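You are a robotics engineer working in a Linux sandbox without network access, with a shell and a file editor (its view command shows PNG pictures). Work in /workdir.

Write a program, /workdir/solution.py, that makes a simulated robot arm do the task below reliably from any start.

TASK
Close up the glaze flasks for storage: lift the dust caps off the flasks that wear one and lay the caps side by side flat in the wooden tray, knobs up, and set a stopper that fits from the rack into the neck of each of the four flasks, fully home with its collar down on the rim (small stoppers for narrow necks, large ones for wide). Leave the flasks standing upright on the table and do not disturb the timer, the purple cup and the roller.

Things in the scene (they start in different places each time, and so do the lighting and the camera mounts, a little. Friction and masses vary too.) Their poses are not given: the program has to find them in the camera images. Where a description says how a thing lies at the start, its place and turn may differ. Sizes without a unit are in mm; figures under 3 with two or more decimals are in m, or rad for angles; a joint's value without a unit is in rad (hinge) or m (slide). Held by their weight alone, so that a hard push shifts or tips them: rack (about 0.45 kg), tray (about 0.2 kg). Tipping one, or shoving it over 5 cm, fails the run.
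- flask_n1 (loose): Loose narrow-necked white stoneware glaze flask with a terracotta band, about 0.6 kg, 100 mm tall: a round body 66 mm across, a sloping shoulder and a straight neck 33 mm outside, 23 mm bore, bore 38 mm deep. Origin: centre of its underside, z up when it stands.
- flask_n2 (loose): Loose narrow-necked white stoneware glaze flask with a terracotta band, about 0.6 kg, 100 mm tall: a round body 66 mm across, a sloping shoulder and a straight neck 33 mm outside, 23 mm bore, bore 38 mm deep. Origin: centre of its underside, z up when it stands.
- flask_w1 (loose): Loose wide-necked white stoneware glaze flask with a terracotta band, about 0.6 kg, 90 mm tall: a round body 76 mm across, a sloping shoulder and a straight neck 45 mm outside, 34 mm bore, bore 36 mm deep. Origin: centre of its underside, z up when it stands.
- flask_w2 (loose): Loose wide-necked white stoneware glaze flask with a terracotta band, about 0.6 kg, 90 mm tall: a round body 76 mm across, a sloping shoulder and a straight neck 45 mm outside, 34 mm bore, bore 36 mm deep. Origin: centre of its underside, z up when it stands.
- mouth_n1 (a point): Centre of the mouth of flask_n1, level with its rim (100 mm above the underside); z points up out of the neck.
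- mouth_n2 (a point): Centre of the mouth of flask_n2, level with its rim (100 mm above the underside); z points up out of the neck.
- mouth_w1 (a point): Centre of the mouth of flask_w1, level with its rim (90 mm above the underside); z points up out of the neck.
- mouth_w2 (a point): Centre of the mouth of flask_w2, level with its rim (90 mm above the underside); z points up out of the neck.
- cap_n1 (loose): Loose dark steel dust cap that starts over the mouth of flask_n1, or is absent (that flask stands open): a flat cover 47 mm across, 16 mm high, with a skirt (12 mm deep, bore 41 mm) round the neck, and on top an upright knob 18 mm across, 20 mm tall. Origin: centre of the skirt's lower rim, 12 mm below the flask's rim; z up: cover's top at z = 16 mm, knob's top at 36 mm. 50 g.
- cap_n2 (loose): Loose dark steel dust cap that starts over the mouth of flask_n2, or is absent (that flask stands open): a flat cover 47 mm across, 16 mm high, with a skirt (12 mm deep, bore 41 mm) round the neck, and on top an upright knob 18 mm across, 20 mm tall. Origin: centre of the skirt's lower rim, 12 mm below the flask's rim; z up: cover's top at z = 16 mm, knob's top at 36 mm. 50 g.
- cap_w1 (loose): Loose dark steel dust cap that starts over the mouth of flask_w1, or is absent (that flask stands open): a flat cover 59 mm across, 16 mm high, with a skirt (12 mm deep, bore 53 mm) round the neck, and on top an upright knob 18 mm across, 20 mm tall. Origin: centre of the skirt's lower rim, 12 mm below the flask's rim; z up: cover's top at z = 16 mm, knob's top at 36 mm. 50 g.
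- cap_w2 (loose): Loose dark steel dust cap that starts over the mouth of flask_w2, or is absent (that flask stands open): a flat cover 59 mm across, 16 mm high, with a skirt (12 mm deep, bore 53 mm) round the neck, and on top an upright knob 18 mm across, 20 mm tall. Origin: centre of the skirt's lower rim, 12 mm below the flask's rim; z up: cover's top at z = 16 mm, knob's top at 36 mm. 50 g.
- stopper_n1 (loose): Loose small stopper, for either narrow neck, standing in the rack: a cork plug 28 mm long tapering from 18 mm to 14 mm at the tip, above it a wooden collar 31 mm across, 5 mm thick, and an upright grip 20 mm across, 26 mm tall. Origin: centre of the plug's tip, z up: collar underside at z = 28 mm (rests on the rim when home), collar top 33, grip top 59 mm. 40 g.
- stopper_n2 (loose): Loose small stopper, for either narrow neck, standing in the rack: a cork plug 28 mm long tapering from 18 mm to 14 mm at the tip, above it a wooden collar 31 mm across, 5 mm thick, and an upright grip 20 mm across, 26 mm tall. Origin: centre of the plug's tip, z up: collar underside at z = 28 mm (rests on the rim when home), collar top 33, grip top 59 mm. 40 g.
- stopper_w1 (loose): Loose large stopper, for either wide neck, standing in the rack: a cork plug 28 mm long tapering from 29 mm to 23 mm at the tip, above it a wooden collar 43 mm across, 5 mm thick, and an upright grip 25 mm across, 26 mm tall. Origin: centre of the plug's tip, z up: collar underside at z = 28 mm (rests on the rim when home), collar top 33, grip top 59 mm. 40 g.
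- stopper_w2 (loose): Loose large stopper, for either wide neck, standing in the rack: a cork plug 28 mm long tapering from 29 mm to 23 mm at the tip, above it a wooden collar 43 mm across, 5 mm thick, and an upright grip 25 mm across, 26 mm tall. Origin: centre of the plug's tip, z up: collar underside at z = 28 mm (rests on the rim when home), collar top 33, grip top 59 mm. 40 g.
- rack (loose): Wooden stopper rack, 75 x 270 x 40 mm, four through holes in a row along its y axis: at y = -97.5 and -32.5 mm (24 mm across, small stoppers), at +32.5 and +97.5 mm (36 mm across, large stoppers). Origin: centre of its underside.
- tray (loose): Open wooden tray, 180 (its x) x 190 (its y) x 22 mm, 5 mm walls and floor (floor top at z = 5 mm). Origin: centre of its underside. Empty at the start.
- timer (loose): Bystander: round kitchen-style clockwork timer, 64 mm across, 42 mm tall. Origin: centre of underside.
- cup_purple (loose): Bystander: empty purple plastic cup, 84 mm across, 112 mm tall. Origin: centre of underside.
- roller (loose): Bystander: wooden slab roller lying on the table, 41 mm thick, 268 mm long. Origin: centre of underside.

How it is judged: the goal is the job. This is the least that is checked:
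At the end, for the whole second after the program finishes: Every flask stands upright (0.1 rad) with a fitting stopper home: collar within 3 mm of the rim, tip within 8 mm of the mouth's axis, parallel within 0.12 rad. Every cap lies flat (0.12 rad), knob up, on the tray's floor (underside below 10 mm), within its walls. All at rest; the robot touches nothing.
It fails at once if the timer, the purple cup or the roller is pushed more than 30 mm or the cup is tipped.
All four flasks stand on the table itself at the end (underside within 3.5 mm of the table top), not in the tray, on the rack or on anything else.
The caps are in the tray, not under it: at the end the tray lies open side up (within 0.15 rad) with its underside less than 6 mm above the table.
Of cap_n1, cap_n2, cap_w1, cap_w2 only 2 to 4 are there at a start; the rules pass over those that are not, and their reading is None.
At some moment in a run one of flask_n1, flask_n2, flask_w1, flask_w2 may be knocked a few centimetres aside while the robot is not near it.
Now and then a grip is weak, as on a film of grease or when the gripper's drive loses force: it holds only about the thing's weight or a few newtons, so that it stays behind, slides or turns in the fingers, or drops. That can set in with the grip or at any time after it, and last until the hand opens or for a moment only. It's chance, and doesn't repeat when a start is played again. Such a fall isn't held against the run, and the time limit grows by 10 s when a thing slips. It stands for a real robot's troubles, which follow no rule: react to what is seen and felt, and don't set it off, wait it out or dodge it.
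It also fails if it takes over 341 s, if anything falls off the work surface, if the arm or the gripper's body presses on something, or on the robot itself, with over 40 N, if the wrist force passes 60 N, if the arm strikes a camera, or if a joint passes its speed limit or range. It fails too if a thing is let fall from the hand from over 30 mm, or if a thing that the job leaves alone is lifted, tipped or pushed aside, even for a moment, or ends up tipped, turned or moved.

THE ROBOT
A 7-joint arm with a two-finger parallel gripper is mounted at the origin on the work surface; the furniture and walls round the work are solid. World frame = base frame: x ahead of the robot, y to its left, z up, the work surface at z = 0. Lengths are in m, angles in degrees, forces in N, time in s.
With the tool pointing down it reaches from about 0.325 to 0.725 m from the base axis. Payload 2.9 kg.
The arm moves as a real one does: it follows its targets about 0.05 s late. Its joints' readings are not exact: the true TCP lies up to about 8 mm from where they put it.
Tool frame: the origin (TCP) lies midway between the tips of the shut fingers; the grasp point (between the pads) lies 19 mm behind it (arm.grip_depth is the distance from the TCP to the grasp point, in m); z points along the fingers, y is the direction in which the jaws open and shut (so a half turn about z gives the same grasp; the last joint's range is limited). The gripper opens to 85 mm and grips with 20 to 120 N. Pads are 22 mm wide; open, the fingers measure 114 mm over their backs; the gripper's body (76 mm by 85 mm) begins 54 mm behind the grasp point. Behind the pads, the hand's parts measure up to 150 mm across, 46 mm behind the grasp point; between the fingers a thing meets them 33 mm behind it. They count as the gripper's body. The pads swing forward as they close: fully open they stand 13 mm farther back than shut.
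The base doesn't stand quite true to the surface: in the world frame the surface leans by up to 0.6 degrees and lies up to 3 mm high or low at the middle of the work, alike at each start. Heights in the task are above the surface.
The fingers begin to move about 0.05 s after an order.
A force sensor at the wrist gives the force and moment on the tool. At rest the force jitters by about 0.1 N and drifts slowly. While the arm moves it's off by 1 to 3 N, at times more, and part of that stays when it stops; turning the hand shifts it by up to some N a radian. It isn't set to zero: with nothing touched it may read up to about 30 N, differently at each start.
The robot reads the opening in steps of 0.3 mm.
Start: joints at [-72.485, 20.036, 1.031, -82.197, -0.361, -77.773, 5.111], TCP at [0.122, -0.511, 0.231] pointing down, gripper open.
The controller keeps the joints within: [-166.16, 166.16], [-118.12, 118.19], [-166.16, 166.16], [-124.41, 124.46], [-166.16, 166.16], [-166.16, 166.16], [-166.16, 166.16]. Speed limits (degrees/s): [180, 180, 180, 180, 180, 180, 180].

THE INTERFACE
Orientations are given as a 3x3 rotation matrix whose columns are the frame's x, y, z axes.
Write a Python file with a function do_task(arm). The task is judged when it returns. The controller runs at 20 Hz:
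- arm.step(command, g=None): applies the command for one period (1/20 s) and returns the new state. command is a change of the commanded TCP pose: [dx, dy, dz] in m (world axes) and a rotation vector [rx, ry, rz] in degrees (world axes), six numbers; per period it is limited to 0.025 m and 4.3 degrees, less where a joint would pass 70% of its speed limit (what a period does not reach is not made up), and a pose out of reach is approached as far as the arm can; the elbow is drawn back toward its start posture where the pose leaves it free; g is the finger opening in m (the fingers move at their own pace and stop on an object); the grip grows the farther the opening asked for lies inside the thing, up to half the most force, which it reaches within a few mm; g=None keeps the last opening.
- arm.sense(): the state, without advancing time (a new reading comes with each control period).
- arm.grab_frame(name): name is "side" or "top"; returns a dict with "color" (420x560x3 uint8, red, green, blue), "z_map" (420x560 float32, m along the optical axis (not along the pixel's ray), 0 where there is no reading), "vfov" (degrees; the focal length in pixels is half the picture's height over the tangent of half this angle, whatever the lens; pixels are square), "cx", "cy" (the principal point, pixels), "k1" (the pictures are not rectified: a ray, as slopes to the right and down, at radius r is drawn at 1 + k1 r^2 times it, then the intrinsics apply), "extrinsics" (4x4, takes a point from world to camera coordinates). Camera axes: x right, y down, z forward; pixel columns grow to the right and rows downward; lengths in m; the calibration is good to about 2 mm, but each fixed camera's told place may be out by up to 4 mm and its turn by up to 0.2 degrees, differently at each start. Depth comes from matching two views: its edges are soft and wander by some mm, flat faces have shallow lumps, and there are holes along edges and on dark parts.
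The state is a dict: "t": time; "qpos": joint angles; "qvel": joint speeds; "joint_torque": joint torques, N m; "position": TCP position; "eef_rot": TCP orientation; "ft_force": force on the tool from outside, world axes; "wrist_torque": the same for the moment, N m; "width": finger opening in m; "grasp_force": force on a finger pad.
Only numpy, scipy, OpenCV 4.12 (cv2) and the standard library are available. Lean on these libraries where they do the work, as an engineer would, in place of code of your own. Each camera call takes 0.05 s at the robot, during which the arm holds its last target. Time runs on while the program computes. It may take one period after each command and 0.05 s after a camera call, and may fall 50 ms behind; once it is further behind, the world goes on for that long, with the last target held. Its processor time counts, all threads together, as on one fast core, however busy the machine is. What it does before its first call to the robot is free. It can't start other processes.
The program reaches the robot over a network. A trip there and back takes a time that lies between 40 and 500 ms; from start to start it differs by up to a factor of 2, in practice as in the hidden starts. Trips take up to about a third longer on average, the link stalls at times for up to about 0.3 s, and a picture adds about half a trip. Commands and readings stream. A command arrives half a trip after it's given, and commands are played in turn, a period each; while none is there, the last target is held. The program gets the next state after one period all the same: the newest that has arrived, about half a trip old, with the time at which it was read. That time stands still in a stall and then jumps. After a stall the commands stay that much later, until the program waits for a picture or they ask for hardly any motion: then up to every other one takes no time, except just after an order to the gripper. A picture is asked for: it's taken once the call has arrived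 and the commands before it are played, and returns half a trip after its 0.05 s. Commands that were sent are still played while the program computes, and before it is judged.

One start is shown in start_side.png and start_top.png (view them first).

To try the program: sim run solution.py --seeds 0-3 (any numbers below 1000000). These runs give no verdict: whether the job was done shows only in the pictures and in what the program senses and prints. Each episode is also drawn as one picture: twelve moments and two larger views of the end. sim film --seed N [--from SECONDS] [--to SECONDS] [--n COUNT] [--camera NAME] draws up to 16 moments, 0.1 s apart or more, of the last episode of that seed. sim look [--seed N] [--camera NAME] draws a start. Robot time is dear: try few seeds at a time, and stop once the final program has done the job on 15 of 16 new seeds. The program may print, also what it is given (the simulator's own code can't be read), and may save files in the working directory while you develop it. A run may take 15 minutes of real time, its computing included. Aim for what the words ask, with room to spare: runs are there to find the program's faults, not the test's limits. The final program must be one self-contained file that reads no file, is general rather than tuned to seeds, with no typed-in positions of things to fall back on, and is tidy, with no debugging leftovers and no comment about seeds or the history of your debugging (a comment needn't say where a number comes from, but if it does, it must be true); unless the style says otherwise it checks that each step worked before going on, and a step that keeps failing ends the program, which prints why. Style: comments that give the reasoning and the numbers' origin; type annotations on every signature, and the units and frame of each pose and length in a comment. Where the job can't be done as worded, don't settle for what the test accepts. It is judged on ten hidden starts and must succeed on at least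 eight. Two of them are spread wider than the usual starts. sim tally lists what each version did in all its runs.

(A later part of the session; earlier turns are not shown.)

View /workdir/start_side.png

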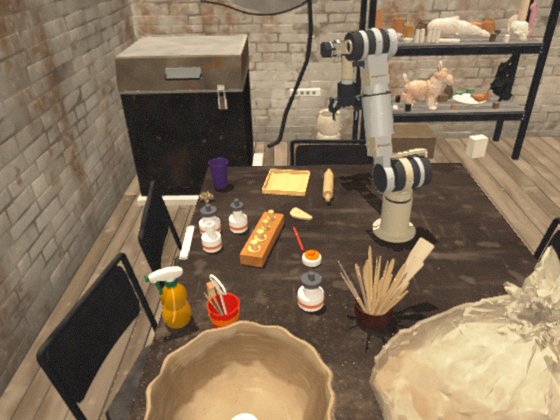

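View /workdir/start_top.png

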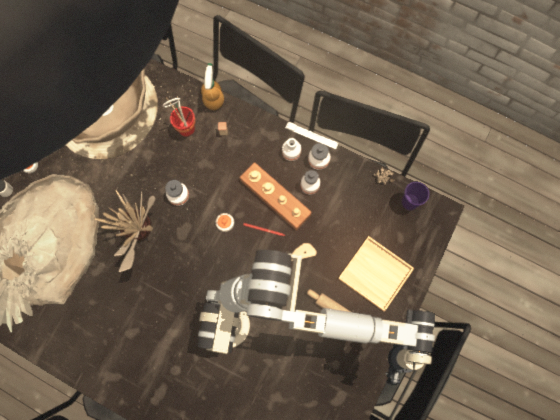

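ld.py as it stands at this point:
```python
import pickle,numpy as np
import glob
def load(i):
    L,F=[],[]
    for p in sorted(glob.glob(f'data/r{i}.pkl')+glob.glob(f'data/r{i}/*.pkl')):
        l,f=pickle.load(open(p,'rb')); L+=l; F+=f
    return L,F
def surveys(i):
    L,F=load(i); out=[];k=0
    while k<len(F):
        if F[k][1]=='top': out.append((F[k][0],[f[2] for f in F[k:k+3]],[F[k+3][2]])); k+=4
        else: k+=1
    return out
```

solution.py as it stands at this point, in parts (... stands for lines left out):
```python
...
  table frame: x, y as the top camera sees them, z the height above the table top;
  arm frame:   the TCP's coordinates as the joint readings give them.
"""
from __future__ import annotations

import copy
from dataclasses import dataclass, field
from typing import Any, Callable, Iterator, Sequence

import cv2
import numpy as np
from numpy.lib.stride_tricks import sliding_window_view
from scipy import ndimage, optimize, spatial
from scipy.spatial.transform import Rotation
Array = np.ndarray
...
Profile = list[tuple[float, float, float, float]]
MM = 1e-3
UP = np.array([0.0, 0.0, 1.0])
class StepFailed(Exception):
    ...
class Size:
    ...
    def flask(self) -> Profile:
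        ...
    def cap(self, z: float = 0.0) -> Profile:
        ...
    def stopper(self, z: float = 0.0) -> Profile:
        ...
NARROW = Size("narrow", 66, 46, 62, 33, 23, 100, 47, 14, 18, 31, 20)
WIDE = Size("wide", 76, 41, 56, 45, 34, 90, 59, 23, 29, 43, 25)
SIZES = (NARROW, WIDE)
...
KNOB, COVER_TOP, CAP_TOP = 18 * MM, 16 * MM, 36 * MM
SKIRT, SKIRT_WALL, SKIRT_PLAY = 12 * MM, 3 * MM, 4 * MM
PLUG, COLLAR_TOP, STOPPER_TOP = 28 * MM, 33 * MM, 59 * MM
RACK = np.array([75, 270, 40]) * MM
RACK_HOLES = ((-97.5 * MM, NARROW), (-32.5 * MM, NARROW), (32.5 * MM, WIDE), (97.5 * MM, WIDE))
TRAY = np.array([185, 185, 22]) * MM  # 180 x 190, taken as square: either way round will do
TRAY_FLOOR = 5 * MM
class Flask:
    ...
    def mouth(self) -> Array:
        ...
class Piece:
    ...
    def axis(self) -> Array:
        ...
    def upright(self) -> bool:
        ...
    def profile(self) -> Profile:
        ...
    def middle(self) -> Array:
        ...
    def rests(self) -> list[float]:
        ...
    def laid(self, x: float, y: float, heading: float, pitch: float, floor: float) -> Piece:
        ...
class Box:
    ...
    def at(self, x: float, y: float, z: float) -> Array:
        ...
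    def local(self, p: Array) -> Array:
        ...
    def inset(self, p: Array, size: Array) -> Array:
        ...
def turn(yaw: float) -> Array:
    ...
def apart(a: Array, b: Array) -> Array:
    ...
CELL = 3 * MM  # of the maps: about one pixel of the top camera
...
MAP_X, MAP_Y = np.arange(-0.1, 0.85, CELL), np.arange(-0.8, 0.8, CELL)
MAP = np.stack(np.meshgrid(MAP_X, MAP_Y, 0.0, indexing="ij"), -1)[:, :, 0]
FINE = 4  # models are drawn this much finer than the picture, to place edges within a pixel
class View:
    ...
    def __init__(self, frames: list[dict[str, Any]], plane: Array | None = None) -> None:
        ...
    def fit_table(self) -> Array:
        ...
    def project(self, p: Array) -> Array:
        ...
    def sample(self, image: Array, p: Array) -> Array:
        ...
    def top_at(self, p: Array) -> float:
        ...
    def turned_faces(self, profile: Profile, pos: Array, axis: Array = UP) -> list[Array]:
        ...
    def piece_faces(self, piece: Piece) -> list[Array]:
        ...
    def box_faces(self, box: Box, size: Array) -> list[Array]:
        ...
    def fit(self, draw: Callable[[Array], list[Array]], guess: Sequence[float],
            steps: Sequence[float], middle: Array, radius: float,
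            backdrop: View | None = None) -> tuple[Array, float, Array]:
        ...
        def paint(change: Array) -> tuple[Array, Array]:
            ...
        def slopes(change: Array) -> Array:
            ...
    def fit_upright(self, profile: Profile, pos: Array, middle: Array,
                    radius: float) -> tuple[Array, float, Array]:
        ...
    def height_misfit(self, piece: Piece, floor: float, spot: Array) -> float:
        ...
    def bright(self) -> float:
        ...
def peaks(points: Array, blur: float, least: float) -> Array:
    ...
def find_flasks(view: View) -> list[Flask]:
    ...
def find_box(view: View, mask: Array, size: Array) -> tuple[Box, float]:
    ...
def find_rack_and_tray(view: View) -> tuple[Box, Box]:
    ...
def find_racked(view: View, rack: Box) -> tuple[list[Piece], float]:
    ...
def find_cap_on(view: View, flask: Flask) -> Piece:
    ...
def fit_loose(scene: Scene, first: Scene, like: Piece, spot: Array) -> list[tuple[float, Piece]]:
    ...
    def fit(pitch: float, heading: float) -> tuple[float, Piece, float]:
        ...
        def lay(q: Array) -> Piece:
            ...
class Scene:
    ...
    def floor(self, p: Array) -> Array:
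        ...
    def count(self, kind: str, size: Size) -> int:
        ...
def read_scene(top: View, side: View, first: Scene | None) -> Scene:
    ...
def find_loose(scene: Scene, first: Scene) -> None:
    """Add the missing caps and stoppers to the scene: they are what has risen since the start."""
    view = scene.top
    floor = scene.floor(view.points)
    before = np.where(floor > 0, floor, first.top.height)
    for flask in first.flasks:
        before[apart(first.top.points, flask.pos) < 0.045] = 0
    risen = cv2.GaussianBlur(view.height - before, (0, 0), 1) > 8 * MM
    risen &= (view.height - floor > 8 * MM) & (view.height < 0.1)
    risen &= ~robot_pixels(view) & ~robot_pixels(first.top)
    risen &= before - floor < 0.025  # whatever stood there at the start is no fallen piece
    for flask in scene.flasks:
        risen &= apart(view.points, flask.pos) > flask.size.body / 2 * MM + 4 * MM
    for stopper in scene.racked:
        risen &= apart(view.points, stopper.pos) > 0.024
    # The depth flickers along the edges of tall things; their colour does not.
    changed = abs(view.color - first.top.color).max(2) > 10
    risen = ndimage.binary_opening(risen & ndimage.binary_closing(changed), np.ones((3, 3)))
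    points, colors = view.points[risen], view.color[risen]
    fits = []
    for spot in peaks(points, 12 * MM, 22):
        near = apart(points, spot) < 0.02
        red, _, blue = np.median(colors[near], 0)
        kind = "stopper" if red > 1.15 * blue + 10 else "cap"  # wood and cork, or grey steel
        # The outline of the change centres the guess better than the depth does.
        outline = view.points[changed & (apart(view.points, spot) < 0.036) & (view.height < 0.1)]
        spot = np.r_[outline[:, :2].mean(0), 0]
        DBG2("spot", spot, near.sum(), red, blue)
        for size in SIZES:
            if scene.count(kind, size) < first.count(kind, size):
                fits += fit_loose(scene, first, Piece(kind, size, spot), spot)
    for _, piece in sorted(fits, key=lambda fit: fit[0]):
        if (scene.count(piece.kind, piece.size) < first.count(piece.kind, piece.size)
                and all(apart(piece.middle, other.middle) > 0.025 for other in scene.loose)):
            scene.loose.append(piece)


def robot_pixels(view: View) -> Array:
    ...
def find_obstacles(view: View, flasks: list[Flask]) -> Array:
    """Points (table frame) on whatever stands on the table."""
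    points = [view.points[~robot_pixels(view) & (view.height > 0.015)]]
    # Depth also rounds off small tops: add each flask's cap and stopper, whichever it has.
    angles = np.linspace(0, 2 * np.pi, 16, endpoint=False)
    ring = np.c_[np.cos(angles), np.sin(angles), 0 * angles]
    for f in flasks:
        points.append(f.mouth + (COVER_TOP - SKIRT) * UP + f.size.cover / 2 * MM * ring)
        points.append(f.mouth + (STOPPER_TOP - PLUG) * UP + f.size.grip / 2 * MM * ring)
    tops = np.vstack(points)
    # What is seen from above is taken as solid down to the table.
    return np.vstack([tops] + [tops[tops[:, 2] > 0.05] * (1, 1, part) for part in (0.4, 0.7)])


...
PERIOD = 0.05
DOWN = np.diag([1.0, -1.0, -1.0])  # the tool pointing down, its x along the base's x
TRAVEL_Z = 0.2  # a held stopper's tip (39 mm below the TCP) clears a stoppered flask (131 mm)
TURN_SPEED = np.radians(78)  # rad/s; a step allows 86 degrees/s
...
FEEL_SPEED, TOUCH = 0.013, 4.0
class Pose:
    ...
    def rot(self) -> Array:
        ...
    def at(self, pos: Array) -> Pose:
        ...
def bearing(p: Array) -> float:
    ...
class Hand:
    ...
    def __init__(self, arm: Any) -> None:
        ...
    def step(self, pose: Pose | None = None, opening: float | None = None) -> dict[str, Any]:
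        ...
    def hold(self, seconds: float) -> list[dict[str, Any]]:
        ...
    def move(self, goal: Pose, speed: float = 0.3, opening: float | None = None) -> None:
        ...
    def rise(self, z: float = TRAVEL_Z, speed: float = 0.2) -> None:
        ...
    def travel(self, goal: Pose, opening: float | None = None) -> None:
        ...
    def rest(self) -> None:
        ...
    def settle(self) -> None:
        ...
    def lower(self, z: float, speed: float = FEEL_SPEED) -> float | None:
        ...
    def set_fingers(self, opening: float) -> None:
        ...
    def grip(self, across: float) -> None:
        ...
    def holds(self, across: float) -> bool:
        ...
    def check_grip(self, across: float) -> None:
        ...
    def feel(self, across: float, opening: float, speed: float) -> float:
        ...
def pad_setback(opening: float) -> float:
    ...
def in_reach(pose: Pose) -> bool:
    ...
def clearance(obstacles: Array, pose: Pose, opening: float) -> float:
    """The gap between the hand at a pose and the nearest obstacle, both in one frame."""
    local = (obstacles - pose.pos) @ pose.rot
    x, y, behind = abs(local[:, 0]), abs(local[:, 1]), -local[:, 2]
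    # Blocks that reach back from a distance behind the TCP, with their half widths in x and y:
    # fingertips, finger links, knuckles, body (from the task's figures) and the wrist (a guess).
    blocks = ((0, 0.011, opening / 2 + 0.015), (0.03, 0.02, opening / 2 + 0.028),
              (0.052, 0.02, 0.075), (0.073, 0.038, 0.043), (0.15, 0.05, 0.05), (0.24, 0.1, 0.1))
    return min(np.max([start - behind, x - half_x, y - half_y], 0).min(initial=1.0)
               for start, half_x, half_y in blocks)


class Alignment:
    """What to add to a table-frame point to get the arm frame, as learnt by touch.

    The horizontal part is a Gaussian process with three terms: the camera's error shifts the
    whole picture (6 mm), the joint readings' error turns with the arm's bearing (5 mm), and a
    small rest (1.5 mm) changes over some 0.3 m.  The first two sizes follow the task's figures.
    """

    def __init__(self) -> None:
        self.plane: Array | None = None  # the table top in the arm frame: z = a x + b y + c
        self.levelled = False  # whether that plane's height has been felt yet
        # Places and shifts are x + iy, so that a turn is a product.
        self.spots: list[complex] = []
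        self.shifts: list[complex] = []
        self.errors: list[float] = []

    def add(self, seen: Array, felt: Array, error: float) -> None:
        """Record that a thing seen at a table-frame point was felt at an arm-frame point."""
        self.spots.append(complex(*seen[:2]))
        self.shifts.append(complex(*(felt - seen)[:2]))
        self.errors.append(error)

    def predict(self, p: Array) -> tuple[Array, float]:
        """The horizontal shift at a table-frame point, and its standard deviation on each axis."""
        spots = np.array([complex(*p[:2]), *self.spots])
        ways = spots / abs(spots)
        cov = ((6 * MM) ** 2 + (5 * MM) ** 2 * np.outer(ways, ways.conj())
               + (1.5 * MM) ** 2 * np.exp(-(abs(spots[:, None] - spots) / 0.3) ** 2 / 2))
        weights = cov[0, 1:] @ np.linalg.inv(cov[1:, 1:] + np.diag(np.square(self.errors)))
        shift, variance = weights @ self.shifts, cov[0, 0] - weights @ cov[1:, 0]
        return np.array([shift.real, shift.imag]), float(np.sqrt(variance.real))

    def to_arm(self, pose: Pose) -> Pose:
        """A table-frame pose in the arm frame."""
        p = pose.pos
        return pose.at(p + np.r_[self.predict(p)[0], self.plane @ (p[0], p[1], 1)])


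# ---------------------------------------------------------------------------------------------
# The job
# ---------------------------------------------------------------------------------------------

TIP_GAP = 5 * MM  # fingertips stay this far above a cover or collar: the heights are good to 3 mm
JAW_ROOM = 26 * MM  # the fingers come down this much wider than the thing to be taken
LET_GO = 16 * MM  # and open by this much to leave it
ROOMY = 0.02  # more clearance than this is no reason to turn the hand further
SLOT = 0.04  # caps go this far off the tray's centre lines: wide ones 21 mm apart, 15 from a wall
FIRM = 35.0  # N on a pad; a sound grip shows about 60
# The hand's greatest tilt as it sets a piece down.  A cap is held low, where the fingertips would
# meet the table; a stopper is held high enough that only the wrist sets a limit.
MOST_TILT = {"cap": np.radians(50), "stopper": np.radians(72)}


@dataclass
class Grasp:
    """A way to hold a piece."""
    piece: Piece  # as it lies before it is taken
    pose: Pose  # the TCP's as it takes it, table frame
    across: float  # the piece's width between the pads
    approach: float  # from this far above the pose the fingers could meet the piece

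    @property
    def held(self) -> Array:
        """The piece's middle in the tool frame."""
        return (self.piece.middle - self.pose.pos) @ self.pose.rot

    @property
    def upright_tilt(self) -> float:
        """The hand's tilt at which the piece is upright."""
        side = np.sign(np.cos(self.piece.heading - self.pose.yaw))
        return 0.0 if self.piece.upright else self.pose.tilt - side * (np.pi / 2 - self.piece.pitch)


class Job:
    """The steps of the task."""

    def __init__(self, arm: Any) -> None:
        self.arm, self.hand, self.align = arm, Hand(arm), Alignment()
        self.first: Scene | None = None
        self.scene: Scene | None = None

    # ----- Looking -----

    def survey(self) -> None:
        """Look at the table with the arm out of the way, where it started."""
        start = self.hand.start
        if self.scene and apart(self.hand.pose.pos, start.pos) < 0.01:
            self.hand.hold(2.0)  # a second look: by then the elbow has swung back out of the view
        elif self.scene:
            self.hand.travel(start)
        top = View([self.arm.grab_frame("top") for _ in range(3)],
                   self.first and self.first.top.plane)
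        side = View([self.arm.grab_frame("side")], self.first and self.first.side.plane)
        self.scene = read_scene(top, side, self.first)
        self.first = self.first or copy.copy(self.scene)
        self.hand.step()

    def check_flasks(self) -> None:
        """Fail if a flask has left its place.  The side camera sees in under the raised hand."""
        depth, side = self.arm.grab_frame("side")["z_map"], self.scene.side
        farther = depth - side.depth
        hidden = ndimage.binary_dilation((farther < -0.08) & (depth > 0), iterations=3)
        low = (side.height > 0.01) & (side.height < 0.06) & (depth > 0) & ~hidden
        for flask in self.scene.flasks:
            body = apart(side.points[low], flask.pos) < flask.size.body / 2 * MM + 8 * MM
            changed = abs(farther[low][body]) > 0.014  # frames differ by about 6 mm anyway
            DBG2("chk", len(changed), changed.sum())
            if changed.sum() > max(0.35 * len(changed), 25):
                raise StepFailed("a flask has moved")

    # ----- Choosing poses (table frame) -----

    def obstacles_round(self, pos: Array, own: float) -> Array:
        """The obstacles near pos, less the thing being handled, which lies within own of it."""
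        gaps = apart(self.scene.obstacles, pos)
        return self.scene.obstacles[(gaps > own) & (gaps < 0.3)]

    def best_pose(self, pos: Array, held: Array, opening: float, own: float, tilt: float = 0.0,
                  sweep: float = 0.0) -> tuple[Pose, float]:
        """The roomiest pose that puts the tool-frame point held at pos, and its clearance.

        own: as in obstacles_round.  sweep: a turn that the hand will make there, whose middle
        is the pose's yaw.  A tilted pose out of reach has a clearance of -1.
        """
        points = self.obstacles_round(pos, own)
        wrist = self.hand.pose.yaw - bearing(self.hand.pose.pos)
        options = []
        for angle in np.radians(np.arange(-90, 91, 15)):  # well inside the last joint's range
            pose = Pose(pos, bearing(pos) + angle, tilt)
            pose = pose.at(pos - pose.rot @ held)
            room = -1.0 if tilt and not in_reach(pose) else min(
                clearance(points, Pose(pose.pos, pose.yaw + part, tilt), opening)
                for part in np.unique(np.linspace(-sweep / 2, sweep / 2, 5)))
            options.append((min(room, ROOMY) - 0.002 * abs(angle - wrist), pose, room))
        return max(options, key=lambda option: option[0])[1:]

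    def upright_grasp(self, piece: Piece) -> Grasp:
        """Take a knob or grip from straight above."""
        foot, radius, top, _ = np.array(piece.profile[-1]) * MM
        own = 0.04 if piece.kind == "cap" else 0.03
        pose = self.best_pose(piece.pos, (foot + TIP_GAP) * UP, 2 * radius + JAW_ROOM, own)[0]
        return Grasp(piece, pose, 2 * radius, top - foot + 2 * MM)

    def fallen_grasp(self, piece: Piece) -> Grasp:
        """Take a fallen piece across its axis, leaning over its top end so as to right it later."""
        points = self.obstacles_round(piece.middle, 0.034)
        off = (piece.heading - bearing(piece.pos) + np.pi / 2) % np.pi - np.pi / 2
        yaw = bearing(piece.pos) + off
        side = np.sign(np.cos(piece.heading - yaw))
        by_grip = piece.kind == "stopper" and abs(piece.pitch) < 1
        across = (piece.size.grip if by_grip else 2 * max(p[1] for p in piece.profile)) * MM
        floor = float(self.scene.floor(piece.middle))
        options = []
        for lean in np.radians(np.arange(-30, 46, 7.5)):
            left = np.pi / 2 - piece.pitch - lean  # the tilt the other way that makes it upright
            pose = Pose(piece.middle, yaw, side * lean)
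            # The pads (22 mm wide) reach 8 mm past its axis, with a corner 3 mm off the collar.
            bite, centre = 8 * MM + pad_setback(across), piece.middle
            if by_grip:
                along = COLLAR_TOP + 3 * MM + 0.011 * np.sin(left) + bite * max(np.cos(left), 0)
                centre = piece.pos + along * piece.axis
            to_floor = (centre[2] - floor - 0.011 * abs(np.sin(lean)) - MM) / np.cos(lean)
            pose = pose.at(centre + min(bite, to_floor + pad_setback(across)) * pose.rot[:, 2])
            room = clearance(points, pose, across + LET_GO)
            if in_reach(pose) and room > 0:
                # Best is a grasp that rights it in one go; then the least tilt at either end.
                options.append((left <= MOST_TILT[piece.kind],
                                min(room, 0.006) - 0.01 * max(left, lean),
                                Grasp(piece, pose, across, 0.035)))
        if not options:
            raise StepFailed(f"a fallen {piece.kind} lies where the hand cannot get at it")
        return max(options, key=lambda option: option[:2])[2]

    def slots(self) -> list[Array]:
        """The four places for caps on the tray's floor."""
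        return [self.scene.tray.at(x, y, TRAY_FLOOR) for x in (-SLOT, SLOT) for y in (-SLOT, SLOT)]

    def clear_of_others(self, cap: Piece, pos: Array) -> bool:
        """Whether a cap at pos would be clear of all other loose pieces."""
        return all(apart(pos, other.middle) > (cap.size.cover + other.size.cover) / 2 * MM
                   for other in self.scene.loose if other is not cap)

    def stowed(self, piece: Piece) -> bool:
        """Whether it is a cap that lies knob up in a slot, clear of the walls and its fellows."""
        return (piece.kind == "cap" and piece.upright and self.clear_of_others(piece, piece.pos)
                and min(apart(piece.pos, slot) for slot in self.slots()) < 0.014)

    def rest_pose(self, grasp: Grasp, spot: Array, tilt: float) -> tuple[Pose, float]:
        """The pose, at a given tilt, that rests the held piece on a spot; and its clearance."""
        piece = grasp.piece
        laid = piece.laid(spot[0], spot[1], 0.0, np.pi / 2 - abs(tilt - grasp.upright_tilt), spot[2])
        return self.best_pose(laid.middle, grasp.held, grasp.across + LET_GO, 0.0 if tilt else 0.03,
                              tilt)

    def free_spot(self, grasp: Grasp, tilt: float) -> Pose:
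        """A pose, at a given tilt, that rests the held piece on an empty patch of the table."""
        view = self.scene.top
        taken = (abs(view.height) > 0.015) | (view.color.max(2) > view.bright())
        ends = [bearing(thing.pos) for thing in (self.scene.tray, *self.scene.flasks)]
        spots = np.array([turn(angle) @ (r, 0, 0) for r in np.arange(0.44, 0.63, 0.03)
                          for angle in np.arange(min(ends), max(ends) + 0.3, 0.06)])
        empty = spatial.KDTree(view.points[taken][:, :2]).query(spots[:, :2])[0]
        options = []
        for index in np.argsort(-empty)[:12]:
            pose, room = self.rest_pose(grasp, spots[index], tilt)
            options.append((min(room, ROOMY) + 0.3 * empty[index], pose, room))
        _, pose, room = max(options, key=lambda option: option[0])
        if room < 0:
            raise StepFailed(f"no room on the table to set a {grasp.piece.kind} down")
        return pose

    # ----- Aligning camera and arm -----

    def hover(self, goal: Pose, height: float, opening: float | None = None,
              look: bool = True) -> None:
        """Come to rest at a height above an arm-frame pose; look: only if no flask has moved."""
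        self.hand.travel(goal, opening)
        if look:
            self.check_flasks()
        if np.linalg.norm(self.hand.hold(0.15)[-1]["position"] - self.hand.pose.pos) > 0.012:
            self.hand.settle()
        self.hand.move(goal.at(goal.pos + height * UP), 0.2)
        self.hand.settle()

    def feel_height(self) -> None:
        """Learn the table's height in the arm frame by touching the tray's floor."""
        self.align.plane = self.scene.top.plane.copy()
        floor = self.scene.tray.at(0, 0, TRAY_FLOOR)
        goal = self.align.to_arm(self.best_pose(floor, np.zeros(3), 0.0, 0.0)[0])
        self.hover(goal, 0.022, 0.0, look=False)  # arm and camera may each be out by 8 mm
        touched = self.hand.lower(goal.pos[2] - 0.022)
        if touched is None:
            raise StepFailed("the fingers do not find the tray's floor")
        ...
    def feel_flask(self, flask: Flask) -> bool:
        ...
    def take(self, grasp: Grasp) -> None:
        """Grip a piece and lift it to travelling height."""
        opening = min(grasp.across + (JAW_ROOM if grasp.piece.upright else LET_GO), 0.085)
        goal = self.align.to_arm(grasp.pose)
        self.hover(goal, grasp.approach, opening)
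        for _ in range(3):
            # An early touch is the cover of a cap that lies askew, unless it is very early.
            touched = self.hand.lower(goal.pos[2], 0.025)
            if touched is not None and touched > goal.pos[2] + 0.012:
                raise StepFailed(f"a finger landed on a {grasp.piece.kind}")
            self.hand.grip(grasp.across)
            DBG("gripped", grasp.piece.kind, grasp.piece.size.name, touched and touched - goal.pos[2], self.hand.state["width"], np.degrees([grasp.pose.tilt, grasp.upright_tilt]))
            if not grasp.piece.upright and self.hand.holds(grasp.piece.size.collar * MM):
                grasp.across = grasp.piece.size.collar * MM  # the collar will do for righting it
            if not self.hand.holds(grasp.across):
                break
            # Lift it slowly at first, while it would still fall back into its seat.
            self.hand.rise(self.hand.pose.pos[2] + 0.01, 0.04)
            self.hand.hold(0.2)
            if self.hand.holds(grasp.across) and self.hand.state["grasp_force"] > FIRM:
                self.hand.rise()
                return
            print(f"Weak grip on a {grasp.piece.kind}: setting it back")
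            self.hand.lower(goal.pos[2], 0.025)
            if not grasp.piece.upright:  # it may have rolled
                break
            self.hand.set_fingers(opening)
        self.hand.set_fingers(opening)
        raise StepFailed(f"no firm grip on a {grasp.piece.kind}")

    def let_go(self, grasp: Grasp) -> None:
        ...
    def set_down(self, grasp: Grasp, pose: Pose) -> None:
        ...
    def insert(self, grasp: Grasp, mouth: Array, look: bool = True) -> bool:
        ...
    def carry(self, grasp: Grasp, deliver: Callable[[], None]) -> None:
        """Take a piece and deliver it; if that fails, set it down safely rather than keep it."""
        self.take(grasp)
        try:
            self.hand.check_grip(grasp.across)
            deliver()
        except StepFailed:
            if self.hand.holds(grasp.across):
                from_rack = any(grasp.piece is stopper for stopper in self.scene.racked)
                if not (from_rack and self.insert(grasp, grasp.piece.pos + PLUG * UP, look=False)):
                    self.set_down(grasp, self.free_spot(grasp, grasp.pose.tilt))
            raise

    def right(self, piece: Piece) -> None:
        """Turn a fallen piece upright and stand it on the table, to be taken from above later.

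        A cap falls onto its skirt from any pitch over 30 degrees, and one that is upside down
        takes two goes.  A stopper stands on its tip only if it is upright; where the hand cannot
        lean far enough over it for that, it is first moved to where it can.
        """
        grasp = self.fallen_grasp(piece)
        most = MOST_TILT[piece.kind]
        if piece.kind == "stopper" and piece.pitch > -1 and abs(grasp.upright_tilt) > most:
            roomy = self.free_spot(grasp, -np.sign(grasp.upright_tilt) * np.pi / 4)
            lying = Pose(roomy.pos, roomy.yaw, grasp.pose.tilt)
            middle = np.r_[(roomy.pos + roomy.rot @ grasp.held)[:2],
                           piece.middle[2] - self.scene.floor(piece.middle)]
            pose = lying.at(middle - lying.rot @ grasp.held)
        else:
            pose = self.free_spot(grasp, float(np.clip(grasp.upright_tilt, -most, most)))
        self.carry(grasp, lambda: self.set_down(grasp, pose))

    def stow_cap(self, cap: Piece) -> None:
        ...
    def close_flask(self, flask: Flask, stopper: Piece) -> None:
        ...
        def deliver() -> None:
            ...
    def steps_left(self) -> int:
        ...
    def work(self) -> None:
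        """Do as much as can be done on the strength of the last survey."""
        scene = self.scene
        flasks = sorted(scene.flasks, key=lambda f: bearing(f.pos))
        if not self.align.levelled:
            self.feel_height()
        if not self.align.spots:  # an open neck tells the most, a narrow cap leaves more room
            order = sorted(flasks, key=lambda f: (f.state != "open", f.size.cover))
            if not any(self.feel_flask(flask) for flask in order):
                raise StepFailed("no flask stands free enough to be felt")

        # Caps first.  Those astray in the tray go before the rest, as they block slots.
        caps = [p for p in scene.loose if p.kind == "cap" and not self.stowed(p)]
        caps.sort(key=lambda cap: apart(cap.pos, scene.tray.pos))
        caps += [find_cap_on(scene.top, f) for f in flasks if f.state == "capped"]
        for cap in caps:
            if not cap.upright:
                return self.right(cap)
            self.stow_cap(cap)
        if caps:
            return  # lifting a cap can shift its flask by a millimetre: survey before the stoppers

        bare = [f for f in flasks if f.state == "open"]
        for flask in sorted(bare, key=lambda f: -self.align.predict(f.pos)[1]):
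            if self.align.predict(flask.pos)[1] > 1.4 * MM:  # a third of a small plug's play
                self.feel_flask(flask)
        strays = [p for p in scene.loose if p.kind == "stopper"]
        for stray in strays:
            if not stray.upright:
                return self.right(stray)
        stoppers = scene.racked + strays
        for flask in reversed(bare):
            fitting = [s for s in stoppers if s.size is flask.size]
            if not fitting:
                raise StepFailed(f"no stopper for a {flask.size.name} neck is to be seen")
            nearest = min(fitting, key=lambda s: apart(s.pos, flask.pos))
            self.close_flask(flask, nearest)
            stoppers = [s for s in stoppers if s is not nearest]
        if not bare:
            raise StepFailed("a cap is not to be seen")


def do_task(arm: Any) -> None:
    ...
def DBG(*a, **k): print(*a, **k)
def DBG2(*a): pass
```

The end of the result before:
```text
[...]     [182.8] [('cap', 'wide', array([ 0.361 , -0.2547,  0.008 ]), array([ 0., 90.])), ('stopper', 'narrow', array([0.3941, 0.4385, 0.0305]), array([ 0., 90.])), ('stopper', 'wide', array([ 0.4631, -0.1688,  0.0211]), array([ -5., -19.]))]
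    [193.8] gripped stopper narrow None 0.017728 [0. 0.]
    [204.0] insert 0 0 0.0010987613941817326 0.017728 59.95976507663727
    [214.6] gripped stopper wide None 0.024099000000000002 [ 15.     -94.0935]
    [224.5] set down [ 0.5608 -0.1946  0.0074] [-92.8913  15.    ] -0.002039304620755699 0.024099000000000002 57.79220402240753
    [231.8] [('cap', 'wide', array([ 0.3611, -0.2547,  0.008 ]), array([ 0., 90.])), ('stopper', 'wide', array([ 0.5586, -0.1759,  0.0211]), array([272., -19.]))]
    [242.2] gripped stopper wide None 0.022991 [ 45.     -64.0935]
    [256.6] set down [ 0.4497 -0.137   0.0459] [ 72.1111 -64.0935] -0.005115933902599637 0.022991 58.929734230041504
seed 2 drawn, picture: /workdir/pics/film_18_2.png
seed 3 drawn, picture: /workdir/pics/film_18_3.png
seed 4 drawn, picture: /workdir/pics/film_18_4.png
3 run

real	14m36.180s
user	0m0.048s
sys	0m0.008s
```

```bash
cd /workdir; cat > t7.py <<'E'
from ld import *; import solution,sys
from solution import *; np.set_printoptions(precision=3,suppress=True,linewidth=200); cv2.setNumThreads(1)
ims=[]
for r,k in ((11,1),(11,3),(10,1)):
    S=surveys(r); first=read_scene(View(S[0][1]),View(S[0][2]),None)
    solution.DBG2=lambda *a: (a[0]=='spot' or a[1]=='cap') and print(*a)
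    sc=read_scene(View(S[k][1],first.top.plane),View(S[k][2],first.side.plane),first)
    j=Job.__new__(Job); j.scene=sc; v=sc.top
    im=cv2.resize(v.color.astype('u1')[...,::-1],None,fx=5,fy=5,interpolation=cv2.INTER_CUBIC)
    for p in sc.loose:
        print(p.kind,p.middle,np.degrees([p.heading,p.pitch]))
        if p.upright: continue
        o=[]; c0=solution.clearance
        def c(pts,pose,op):
            x=c0(pts,pose,op); near=pts[apart(pts,pose.pos)<.07]
            w=near[np.argmin([c0(q[None],pose,op) for q in near])] if len(near) else 0
            o.append((round(np.degrees(pose.tilt)),round(x*1e3),in_reach(pose),w)); return x
        solution.clearance=c
        try: j.fallen_grasp(p)
        except StepFailed as e: print(e)
        solution.clearance=c0; print('   ',o[::2])
    ims.append(im[160*5:320*5,300*5:430*5])
cv2.imwrite('pics/z.png',np.hstack(ims))
E
OMP_NUM_THREADS=1 python3 t7.py; sim film --seed 2 --from 41 --to 48 --n 12
```

View /workdir/pics/z.png

```text
spot [0.37  0.275 0.   ] 69 246.0 145.66667
spot [ 0.485 -0.182  0.   ] 104 224.66666 125.16667
stopper [0.369 0.278 0.016] [309.758 -11.944]
    [(30, 17, True, 0), (15, 19, True, 0), (0, 19, True, 0), (-15, 19, True, 0), (-30, 20, True, 0), (-45, 17, True, 0)]
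stopper [ 0.494 -0.173  0.021] [299.352  19.654]
a fallen stopper lies where the hand cannot get at it
    [(-30, -3, True, array([ 0.477, -0.204,  0.036])), (-15, -6, True, array([ 0.477, -0.204,  0.036])), (0, -6, True, array([ 0.477, -0.204,  0.036])), (15, -7, True, array([ 0.483, -0.206,  0.032])), (30, -9, True, array([ 0.483, -0.206,  0.032])), (45, -10, True, array([ 0.483, -0.206,  0.032]))]
spot [ 0.486 -0.182  0.   ] 99 228.66667 125.666664
stopper [ 0.494 -0.173  0.021] [299.251  19.654]
a fallen stopper lies where the hand cannot get at it
    [(-30, -5, True, array([ 0.475, -0.201,  0.039])), (-15, -5, True, array([ 0.475, -0.201,  0.039])), (0, -5, True, array([ 0.484, -0.206,  0.03 ])), (15, -7, True, array([ 0.484, -0.206,  0.03 ])), (30, -7, True, array([ 0.484, -0.206,  0.03 ])), (45, -8, True, array([ 0.484, -0.206,  0.03 ]))]
spot [ 0.459 -0.168  0.   ] 96 242.0 131.66666
spot [0.489 0.374 0.   ] 66 244.5 139.66667
spot [ 0.508 -0.379  0.   ] 97 126.666664 113.333336
    cap wide [90.] [ 508.758 -378.516] 1.6552502652084546 40.8
    cap wide [ -0. 291.] [ 502.287 -373.923] 3.956554710137647 56.7
    cap wide [ -0. 221.] [ 506.466 -374.381] 5.004521097256066 57.9
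    cap wide [ -0. 304.] [ 502.717 -374.891] 4.328477077383092 59.4
    cap wide [-46.  74.] [ 504.593 -377.71 ] 0.6017218074378716 23.6
    cap wide [-46.  52.] [ 505.898 -373.546] 0.5496152085651188 19.4
    cap wide [-46.  74.] [ 504.674 -377.912] 0.6035557744403709 23.9
    cap wide [-90.] [ 507.804 -378.12 ] 2.2617913228673094 54.5
stopper [0.49  0.374 0.016] [ 69.491 -11.944]
    [(-30, 30, True, array([0.538, 0.434, 0.031])), (-15, 30, True, array([0.541, 0.434, 0.064])), (0, 19, True, array([0.538, 0.434, 0.077])), (15, 0, True, array([0.538, 0.434, 0.077])), (30, -21, False, array([0.533, 0.442, 0.082])), (45, -34, False, array([0.53 , 0.448, 0.083]))]
stopper [ 0.463 -0.169  0.021] [ -4.694 -19.093]
    [(-30, 29, False, 0), (-15, 25, True, 0), (0, 19, True, 0), (15, 5, True, 0), (30, -9, True, 0), (45, -10, True, 0)]
cap [ 0.506 -0.374  0.031] [ 51.632 -45.707]
a fallen cap lies where the hand cannot get at it
    [(-30, -2, True, array([ 0.532, -0.399,  0.021])), (-15, -4, True, array([ 0.532, -0.399,  0.021])), (0, -4, True, array([ 0.528, -0.4  ,  0.024])), (15, -4, True, array([ 0.528, -0.4  ,  0.024])), (30, -3, True, array([ 0.528, -0.4  ,  0.024])), (45, -3, True, array([ 0.532, -0.399,  0.021]))]
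picture: /workdir/pics/part_0_2.png
```

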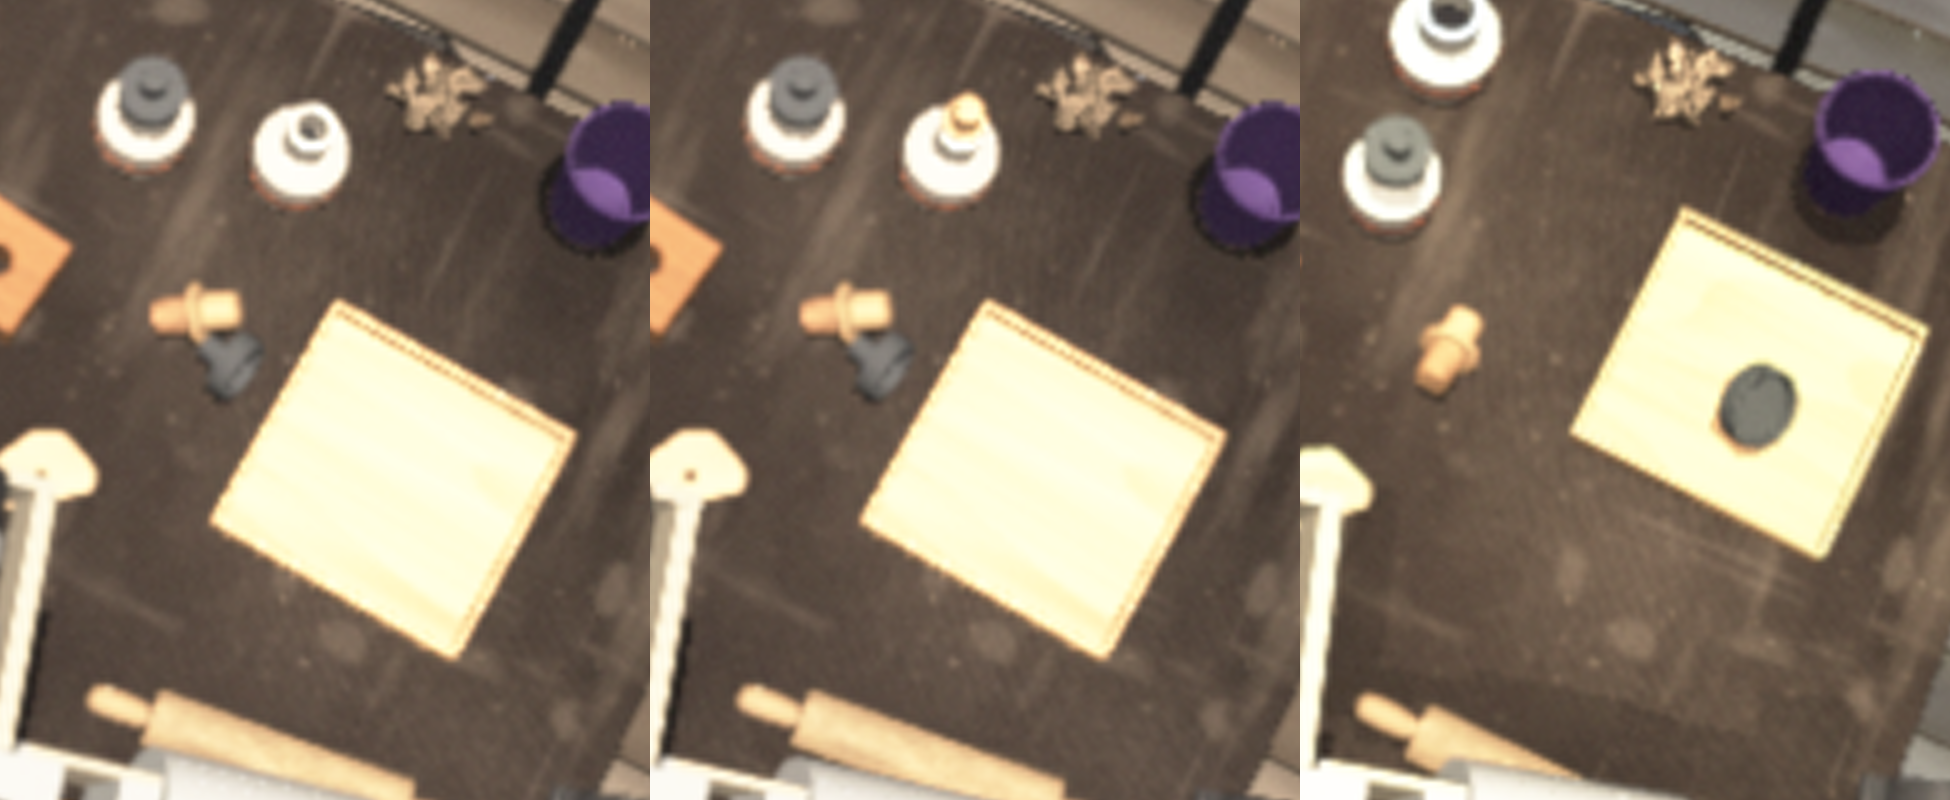

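View /workdir/pics/part_0_2.png

```bash
cd /workdir; python3 - <<'E'
s=open('solution.py').read()
def rep(a,b):
    global s
    assert a in s,a
    s=s.replace(a,b)
def cut(a,b,new):
    global s
    i=s.index(a); j=s.index(b,i); s=s[:i]+new+s[j:]
cut('    risen = ndimage.binary_opening(risen &','    for _, piece in sorted(fits','''    wooden = view.color[..., 0] > 1.2 * view.color[..., 2] + 10  # wood and cork, not grey steel
    pale = view.color[..., 0] > 0.8 * view.bright()
    fits = []
    for kind, looks in (("stopper", wooden & pale), ("cap", ~wooden)):
        seen = ndimage.binary_closing(changed & looks)
        for spot in peaks(view.points[ndimage.binary_opening(risen & seen)], 12 * MM, 20):
            # The outline in colour centres the guess better than the heights do.
            outline = view.points[seen & (apart(view.points, spot) < 0.036)]
            spot = np.r_[outline[:, :2].mean(0), 0]
            DBG2("spot", kind, spot)
            for size in SIZES:
                if scene.count(kind, size) < first.count(kind, size):
                    fits += fit_loose(scene, first, Piece(kind, size, spot), spot)
''')
rep("points = [view.points[~robot_pixels(view) & (view.height > 0.015)]]","points = [view.points[~robot_pixels(view) & (cv2.medianBlur(view.height, 3) > 0.015)]]")
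cut('    def fallen_grasp','    def slots','''    def fallen_grasp(self, piece: Piece) -> Grasp | None:
        """Take a fallen piece across its axis, leaning over its top end so as to right it later.

        A stopper that lies alongside something is taken end to end, only to be moved away.
        """
        stopper = piece.kind == "stopper"
        lying_stopper = stopper and abs(piece.pitch) < 1
        reach = STOPPER_TOP / 2 if stopper else piece.size.cover / 2 * MM
        points = self.obstacles_round(piece.middle, reach + 0.01)  # its own depth is smeared
        floor = float(self.scene.floor(piece.middle))
        options = []
        for end_to_end, lean in product((False, True)[:1 + lying_stopper],
                                        np.radians(np.arange(-45, 46, 7.5))):
            yaw = piece.heading + end_to_end * np.pi / 2
            yaw = bearing(piece.pos) + (yaw - bearing(piece.pos) + np.pi / 2) % np.pi - np.pi / 2
            pose = Pose(piece.middle, yaw, lean * np.copysign(1, np.cos(piece.heading - yaw)))
            left = np.pi / 2 - piece.pitch - lean  # the tilt the other way that makes it upright
            # The pads (22 mm wide) reach 8 mm past its axis, or as far as the floor lets them.
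            centre, bite = piece.middle, 8 * MM
            if end_to_end:
                across, left = STOPPER_TOP, np.inf
            elif lying_stopper:  # by the grip, with a pad's corner 3 mm off the collar
                across = piece.size.grip * MM
                centre = piece.pos + piece.axis * (COLLAR_TOP + 3 * MM + 0.011 * np.sin(left)
                                                   + bite * max(np.cos(left), 0))
            else:
                across = (piece.size.collar if stopper else piece.size.cover) * MM
            bite = min(bite, (centre[2] - floor - 0.011 * abs(np.sin(lean)) - MM) / np.cos(lean))
            pose = pose.at(centre + (bite + pad_setback(across)) * pose.rot[:, 2])
            room = clearance(points, pose, across + LET_GO)
            if in_reach(pose) and room > 0:
                # Best is a grasp that rights it in one go, with the least tilt at either end.
                one_go = left <= MOST_TILT[piece.kind]
                tilts = max(left, lean) if one_go or not lying_stopper else abs(lean)
                grasp = Grasp(piece, pose, across, 0.035, pose.tilt - np.copysign(
                    left + lean, np.cos(piece.heading - yaw)))
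                options.append((one_go, not end_to_end, min(room, 0.006) - 0.01 * tilts, grasp))
        return max(options, key=lambda option: option[:3])[3] if options else None

''')
cut('''
    @property
    def upright_tilt''','\n\nclass Job','')
rep('''could meet the piece
''','''could meet the piece
    upright_tilt: float = 0.0  # the hand's tilt at which the piece is upright; infinite if none
''')
rep("from typing import Any, Callable, Iterator, Sequence","from itertools import product\nfrom typing import Any, Callable, Sequence")
cut('    def rest_pose','    # ----- Aligning','''    def rest_pose(self, grasp: Grasp, spot: Array, tilt: float) -> tuple[Pose, float]:
        """The pose, at a given tilt, that rests the held piece on a spot; and its clearance."""
        pitch = (grasp.piece.pitch if tilt == grasp.pose.tilt
                 else np.pi / 2 - abs(tilt - grasp.upright_tilt))
        middle = grasp.piece.laid(spot[0], spot[1], 0.0, pitch, spot[2]).middle
        return self.best_pose(middle, grasp.held, grasp.across + LET_GO, 0.03, tilt)

    def empty_spots(self) -> list[tuple[Array, float]]:
        """The emptiest patches of table at mid reach, best first, each with its free radius."""
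        view = self.scene.top
        taken = (abs(view.height) > 0.015) | (view.color.max(2) > view.bright())
        ends = [bearing(thing.pos) for thing in (self.scene.tray, *self.scene.flasks)]
        spots = np.array([turn(angle) @ (r, 0, 0) for r in np.arange(0.44, 0.63, 0.03)
                          for angle in np.arange(min(ends), max(ends) + 0.3, 0.06)])
        radii = spatial.KDTree(view.points[taken][:, :2]).query(spots[:, :2])[0]
        return [(spots[i], radii[i]) for i in np.argsort(-radii)[:12]]

    def table_pose(self, grasp: Grasp, tilt: float) -> Pose:
        """A pose, at a given tilt, that rests the held piece on an empty patch of the table."""
        options = [(*self.rest_pose(grasp, spot, tilt), free) for spot, free in self.empty_spots()]
        pose, room, _ = max(options, key=lambda option: min(option[1], ROOMY) + 0.3 * option[2])
        if room < 0:
            raise StepFailed(f"no room on the table to set a {grasp.piece.kind} down")
        return pose

    def handier_pose(self, grasp: Grasp) -> Pose:
        """A pose that lays the held stopper down where the hand can right it in one go."""
        piece = grasp.piece
        for (spot, _), angle in product(self.empty_spots(), np.radians([90, -90, 45, -45, 0])):
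            pose = Pose(spot, bearing(spot) + angle, grasp.pose.tilt)
            moved = piece.laid(spot[0], spot[1], piece.heading + pose.yaw - grasp.pose.yaw,
                               piece.pitch, 0.0)
            pose = pose.at(moved.middle - pose.rot @ grasp.held)
            room = clearance(self.obstacles_round(spot, 0.0), pose, grasp.across + LET_GO)
            if in_reach(pose) and room > 5 * MM and (later := self.fallen_grasp(moved)):
                # With a margin, as the stopper rolls a little when it is let go.
                if abs(later.upright_tilt) < MOST_TILT["stopper"] - 0.1:
                    return pose
        raise StepFailed("no room on the table to right a stopper")

''')
rep("self.free_spot(grasp, grasp.pose.tilt)","self.table_pose(grasp, grasp.pose.tilt)")
cut('''        most = MOST_TILT[piece.kind]''','''        self.carry(grasp, lambda: self.set_down(grasp, pose))''','''        if grasp is None:
            raise StepFailed(f"a fallen {piece.kind} lies where the hand cannot get at it")
        most = MOST_TILT[piece.kind]
        if piece.kind == "stopper" and piece.pitch > -1 and abs(grasp.upright_tilt) > most:
            pose = self.handier_pose(grasp)
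        else:
            pose = self.table_pose(grasp, float(np.clip(grasp.upright_tilt, -most, most)))
''')
rep('''            if not grasp.piece.upright and self.hand.holds(grasp.piece.size.collar * MM):
                grasp.across = grasp.piece.size.collar * MM  # the collar will do for righting it
''','''            width = self.hand.state["width"]
            if not grasp.piece.upright and width > grasp.across:
                grasp.across = width  # caught askew or by the collar, which will do to move it
''')
rep('''        for stray in strays:
            if not stray.upright:
                return self.right(stray)
''','''        for stray in strays:
            if not stray.upright:
                return self.right(stray)
''')
open('solution.py','w').write(s)
E
cat > t7.py <<'E'
from ld import *; import solution,sys,time
from solution import *; np.set_printoptions(precision=3,suppress=True,linewidth=200); cv2.setNumThreads(1)
class A:
    def sense(s): return dict(position=np.array([.12,-.51,.2]),eef_rot=Pose(0,-1.33).rot)
for r,k in ((11,1),(10,1),(10,-1),(2,-1),(3,-1),(4,-1),(1,-1),(0,-1)):
    S=surveys(r); first=read_scene(View(S[0][1]),View(S[0][2]),None); t=time.process_time()
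    sc=read_scene(View(S[k][1],first.top.plane),View(S[k][2],first.side.plane),first); print('==',r,time.process_time()-t)
    j=Job(A()); j.scene=sc; j.first=first
    j.carry=lambda g,d: (print('      grasp',round(g.across*1e3),g.pose.pos,np.degrees([g.pose.yaw,g.pose.tilt,g.upright_tilt]).round()),d())
    j.set_down=lambda g,p: print('      down',p.pos,np.degrees([p.yaw,p.tilt]).round())
    for p in sc.loose:
        print('  ',p.kind,p.size.name,p.middle,np.degrees([p.heading,p.pitch]).round(),j.stowed(p))
        if p.upright: continue
        try: j.right(p)
        except StepFailed as e: print('     ',e)
E
OMP_NUM_THREADS=1 python3 t7.py
```

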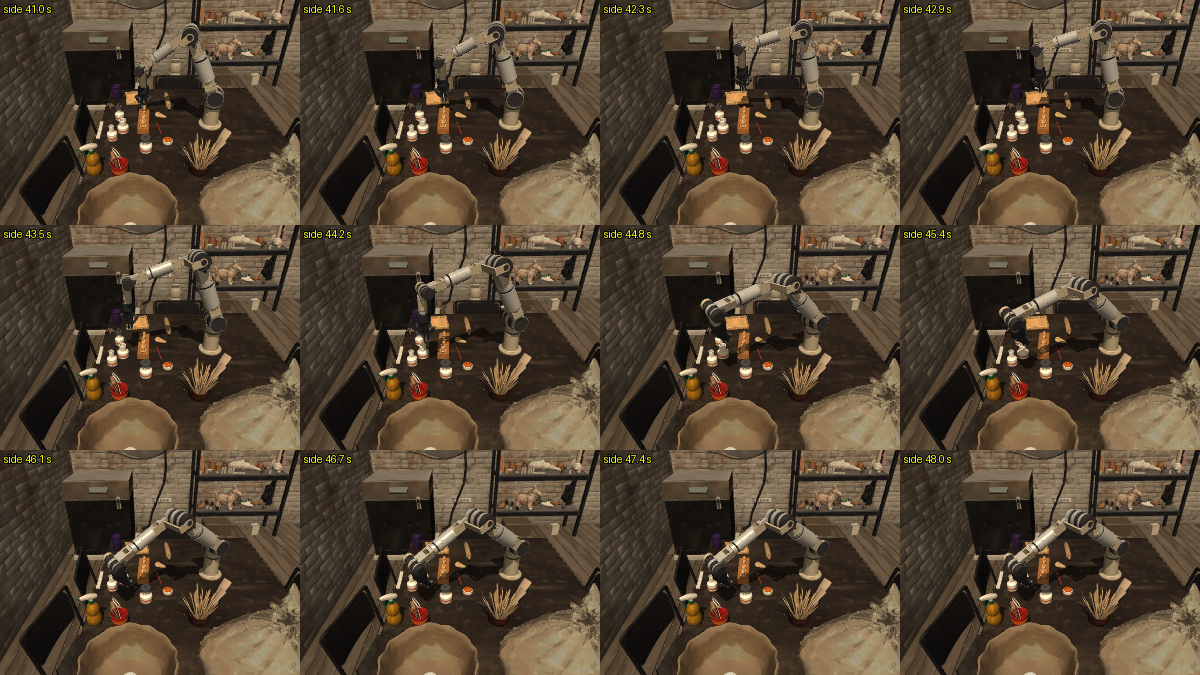

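```text
== 11 3.6602675129999995
   stopper narrow [0.369 0.278 0.016] [309. -12.] False
      grasp 20 [0.379 0.266 0.009] [129. -45.  57.]
      down [0.587 0.038 0.047] [64. 57.]
   stopper wide [ 0.493 -0.172  0.021] [299.  20.] False
      grasp 25 [ 0.503 -0.188  0.019] [-61. -22. -93.]
      down [0.612 0.099 0.019] [ 97. -22.]
   cap narrow [ 0.47  -0.208  0.024] [62. -0.] False
      grasp 47 [ 0.468 -0.211  0.013] [ 62.  15. -75.]
      down [0.622 0.084 0.01 ] [ 22. -50.]
== 10 4.470976054
   stopper narrow [0.49  0.374 0.016] [ 69. -12.] False
      grasp 20 [0.496 0.389 0.004] [  69.    0. -102.]
      down [ 0.351 -0.266  0.004] [-125.    0.]
   stopper wide [ 0.463 -0.169  0.021] [ -5. -19.] False
      grasp 25 [ 0.478 -0.17   0.007] [  -5.    0. -109.]
      down [ 0.351 -0.265  0.007] [-125.    0.]
   cap wide [ 0.506 -0.373  0.031] [ 49. -46.] False
      grasp 59 [ 0.504 -0.376  0.019] [  49.   15. -121.]
      down [ 0.368 -0.246  0.022] [ 40. -50.]
== 10 1.9011266649999996
   cap wide [ 0.361 -0.255  0.008] [ 0. 90.] False
   stopper wide [ 0.559 -0.176  0.021] [272. -19.] False
      grasp 25 [ 0.559 -0.188  0.009] [-88.  45. -64.]
      down [ 0.45  -0.137  0.046] [ 72. -64.]
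== 2 12.535612328
   cap narrow [ 0.37  -0.339  0.024] [  3. -36.] False
      grasp 47 [ 0.363 -0.339  0.016] [  3.  45. -81.]
      down [ 0.459 -0.11   0.012] [ 61. -50.]
   stopper narrow [ 0.434 -0.227  0.016] [266. -12.] False
      grasp 20 [ 0.433 -0.242  0.007] [-94.  38. -64.]
      down [ 0.459 -0.114  0.047] [ 46. -64.]
   stopper narrow [0.43  0.448 0.016] [ 99. -12.] False
      grasp 20 [0.427 0.464 0.004] [  99.    0. -102.]
      down [0.59  0.191 0.004] [106.   0.]
   stopper wide [0.486 0.342 0.021] [ 97. -19.] False
      grasp 25 [0.484 0.357 0.007] [  97.    0. -109.]
      down [ 0.451 -0.132  0.007] [-104.    0.]
   cap wide [0.533 0.08  0.026] [-13. -46.] False
      grasp 59 [0.528 0.081 0.014] [ -13.   22. -113.]
      down [ 0.46  -0.108  0.021] [ 61. -50.]
   stopper wide [ 0.596 -0.248  0.021] [265. -19.] False
      grasp 25 [ 0.595 -0.26   0.008] [-95.  38. -72.]
      down [ 0.54  -0.168  0.046] [ 27. -72.]
== 3 6.282240337999994
   stopper narrow [0.392 0.269 0.016] [326. -12.] False
      grasp 20 [0.404 0.261 0.006] [-34.  30. -72.]
      down [ 0.481 -0.137  0.047] [ 73. -72.]
   stopper wide [ 0.382 -0.207  0.021] [230.  20.] False
      grasp 25 [ 0.374 -0.216  0.02 ] [ 50. -38.  33.]
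      down [0.606 0.113 0.041] [56. 33.]
   cap narrow [ 0.282 -0.317  0.024] [303. -36.] False
      a fallen cap lies where the hand cannot get at it
   cap narrow [0.69  0.038 0.024] [ 15. -36.] False
      grasp 47 [0.689 0.038 0.013] [  15.    7. -118.]
      down [ 0.515 -0.148  0.018] [ 28. -50.]
   stopper wide [0.734 0.034 0.021] [225. -19.] False
      grasp 59 [0.734 0.034 0.008] [-45.  -0.  inf]
      down [0.609 0.117 0.008] [-34.  -0.]
== 4 6.822734464999996
   stopper narrow [0.439 0.463 0.016] [100. -12.] False
      grasp 20 [0.437 0.479 0.004] [ 100.    0. -102.]
      down [ 0.379 -0.224  0.004] [57.  0.]
   stopper narrow [0.3   0.381 0.016] [111. -12.] False
      grasp 20 [0.294 0.397 0.005] [ 111.  -22. -124.]
      down [ 0.38  -0.223  0.005] [ 57. -22.]
   cap wide [ 0.654 -0.288  0.026] [286. -46.] False
      grasp 59 [ 0.654 -0.288  0.013] [ -74.    0. -136.]
      down [ 0.419 -0.225  0.022] [ 31. -50.]
   stopper wide [ 0.655 -0.14   0.021] [ 31. -19.] False
      grasp 59 [ 0.655 -0.14   0.008] [-59.   0. -inf]
      down [ 0.37  -0.238  0.008] [-123.    0.]
   stopper wide [0.596 0.152 0.021] [291. -19.] False
      a fallen stopper lies where the hand cannot get at it
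== 1 1.4669609060000042
   cap narrow [ 0.47  -0.382  0.013] [ 0. 90.] True
   cap wide [ 0.393 -0.396  0.013] [ 0. 90.] True
== 0 2.9640400260000064
   cap wide [ 0.491 -0.348  0.013] [ 0. 90.] True
   cap narrow [ 0.485 -0.272  0.013] [ 0. 90.] True
```

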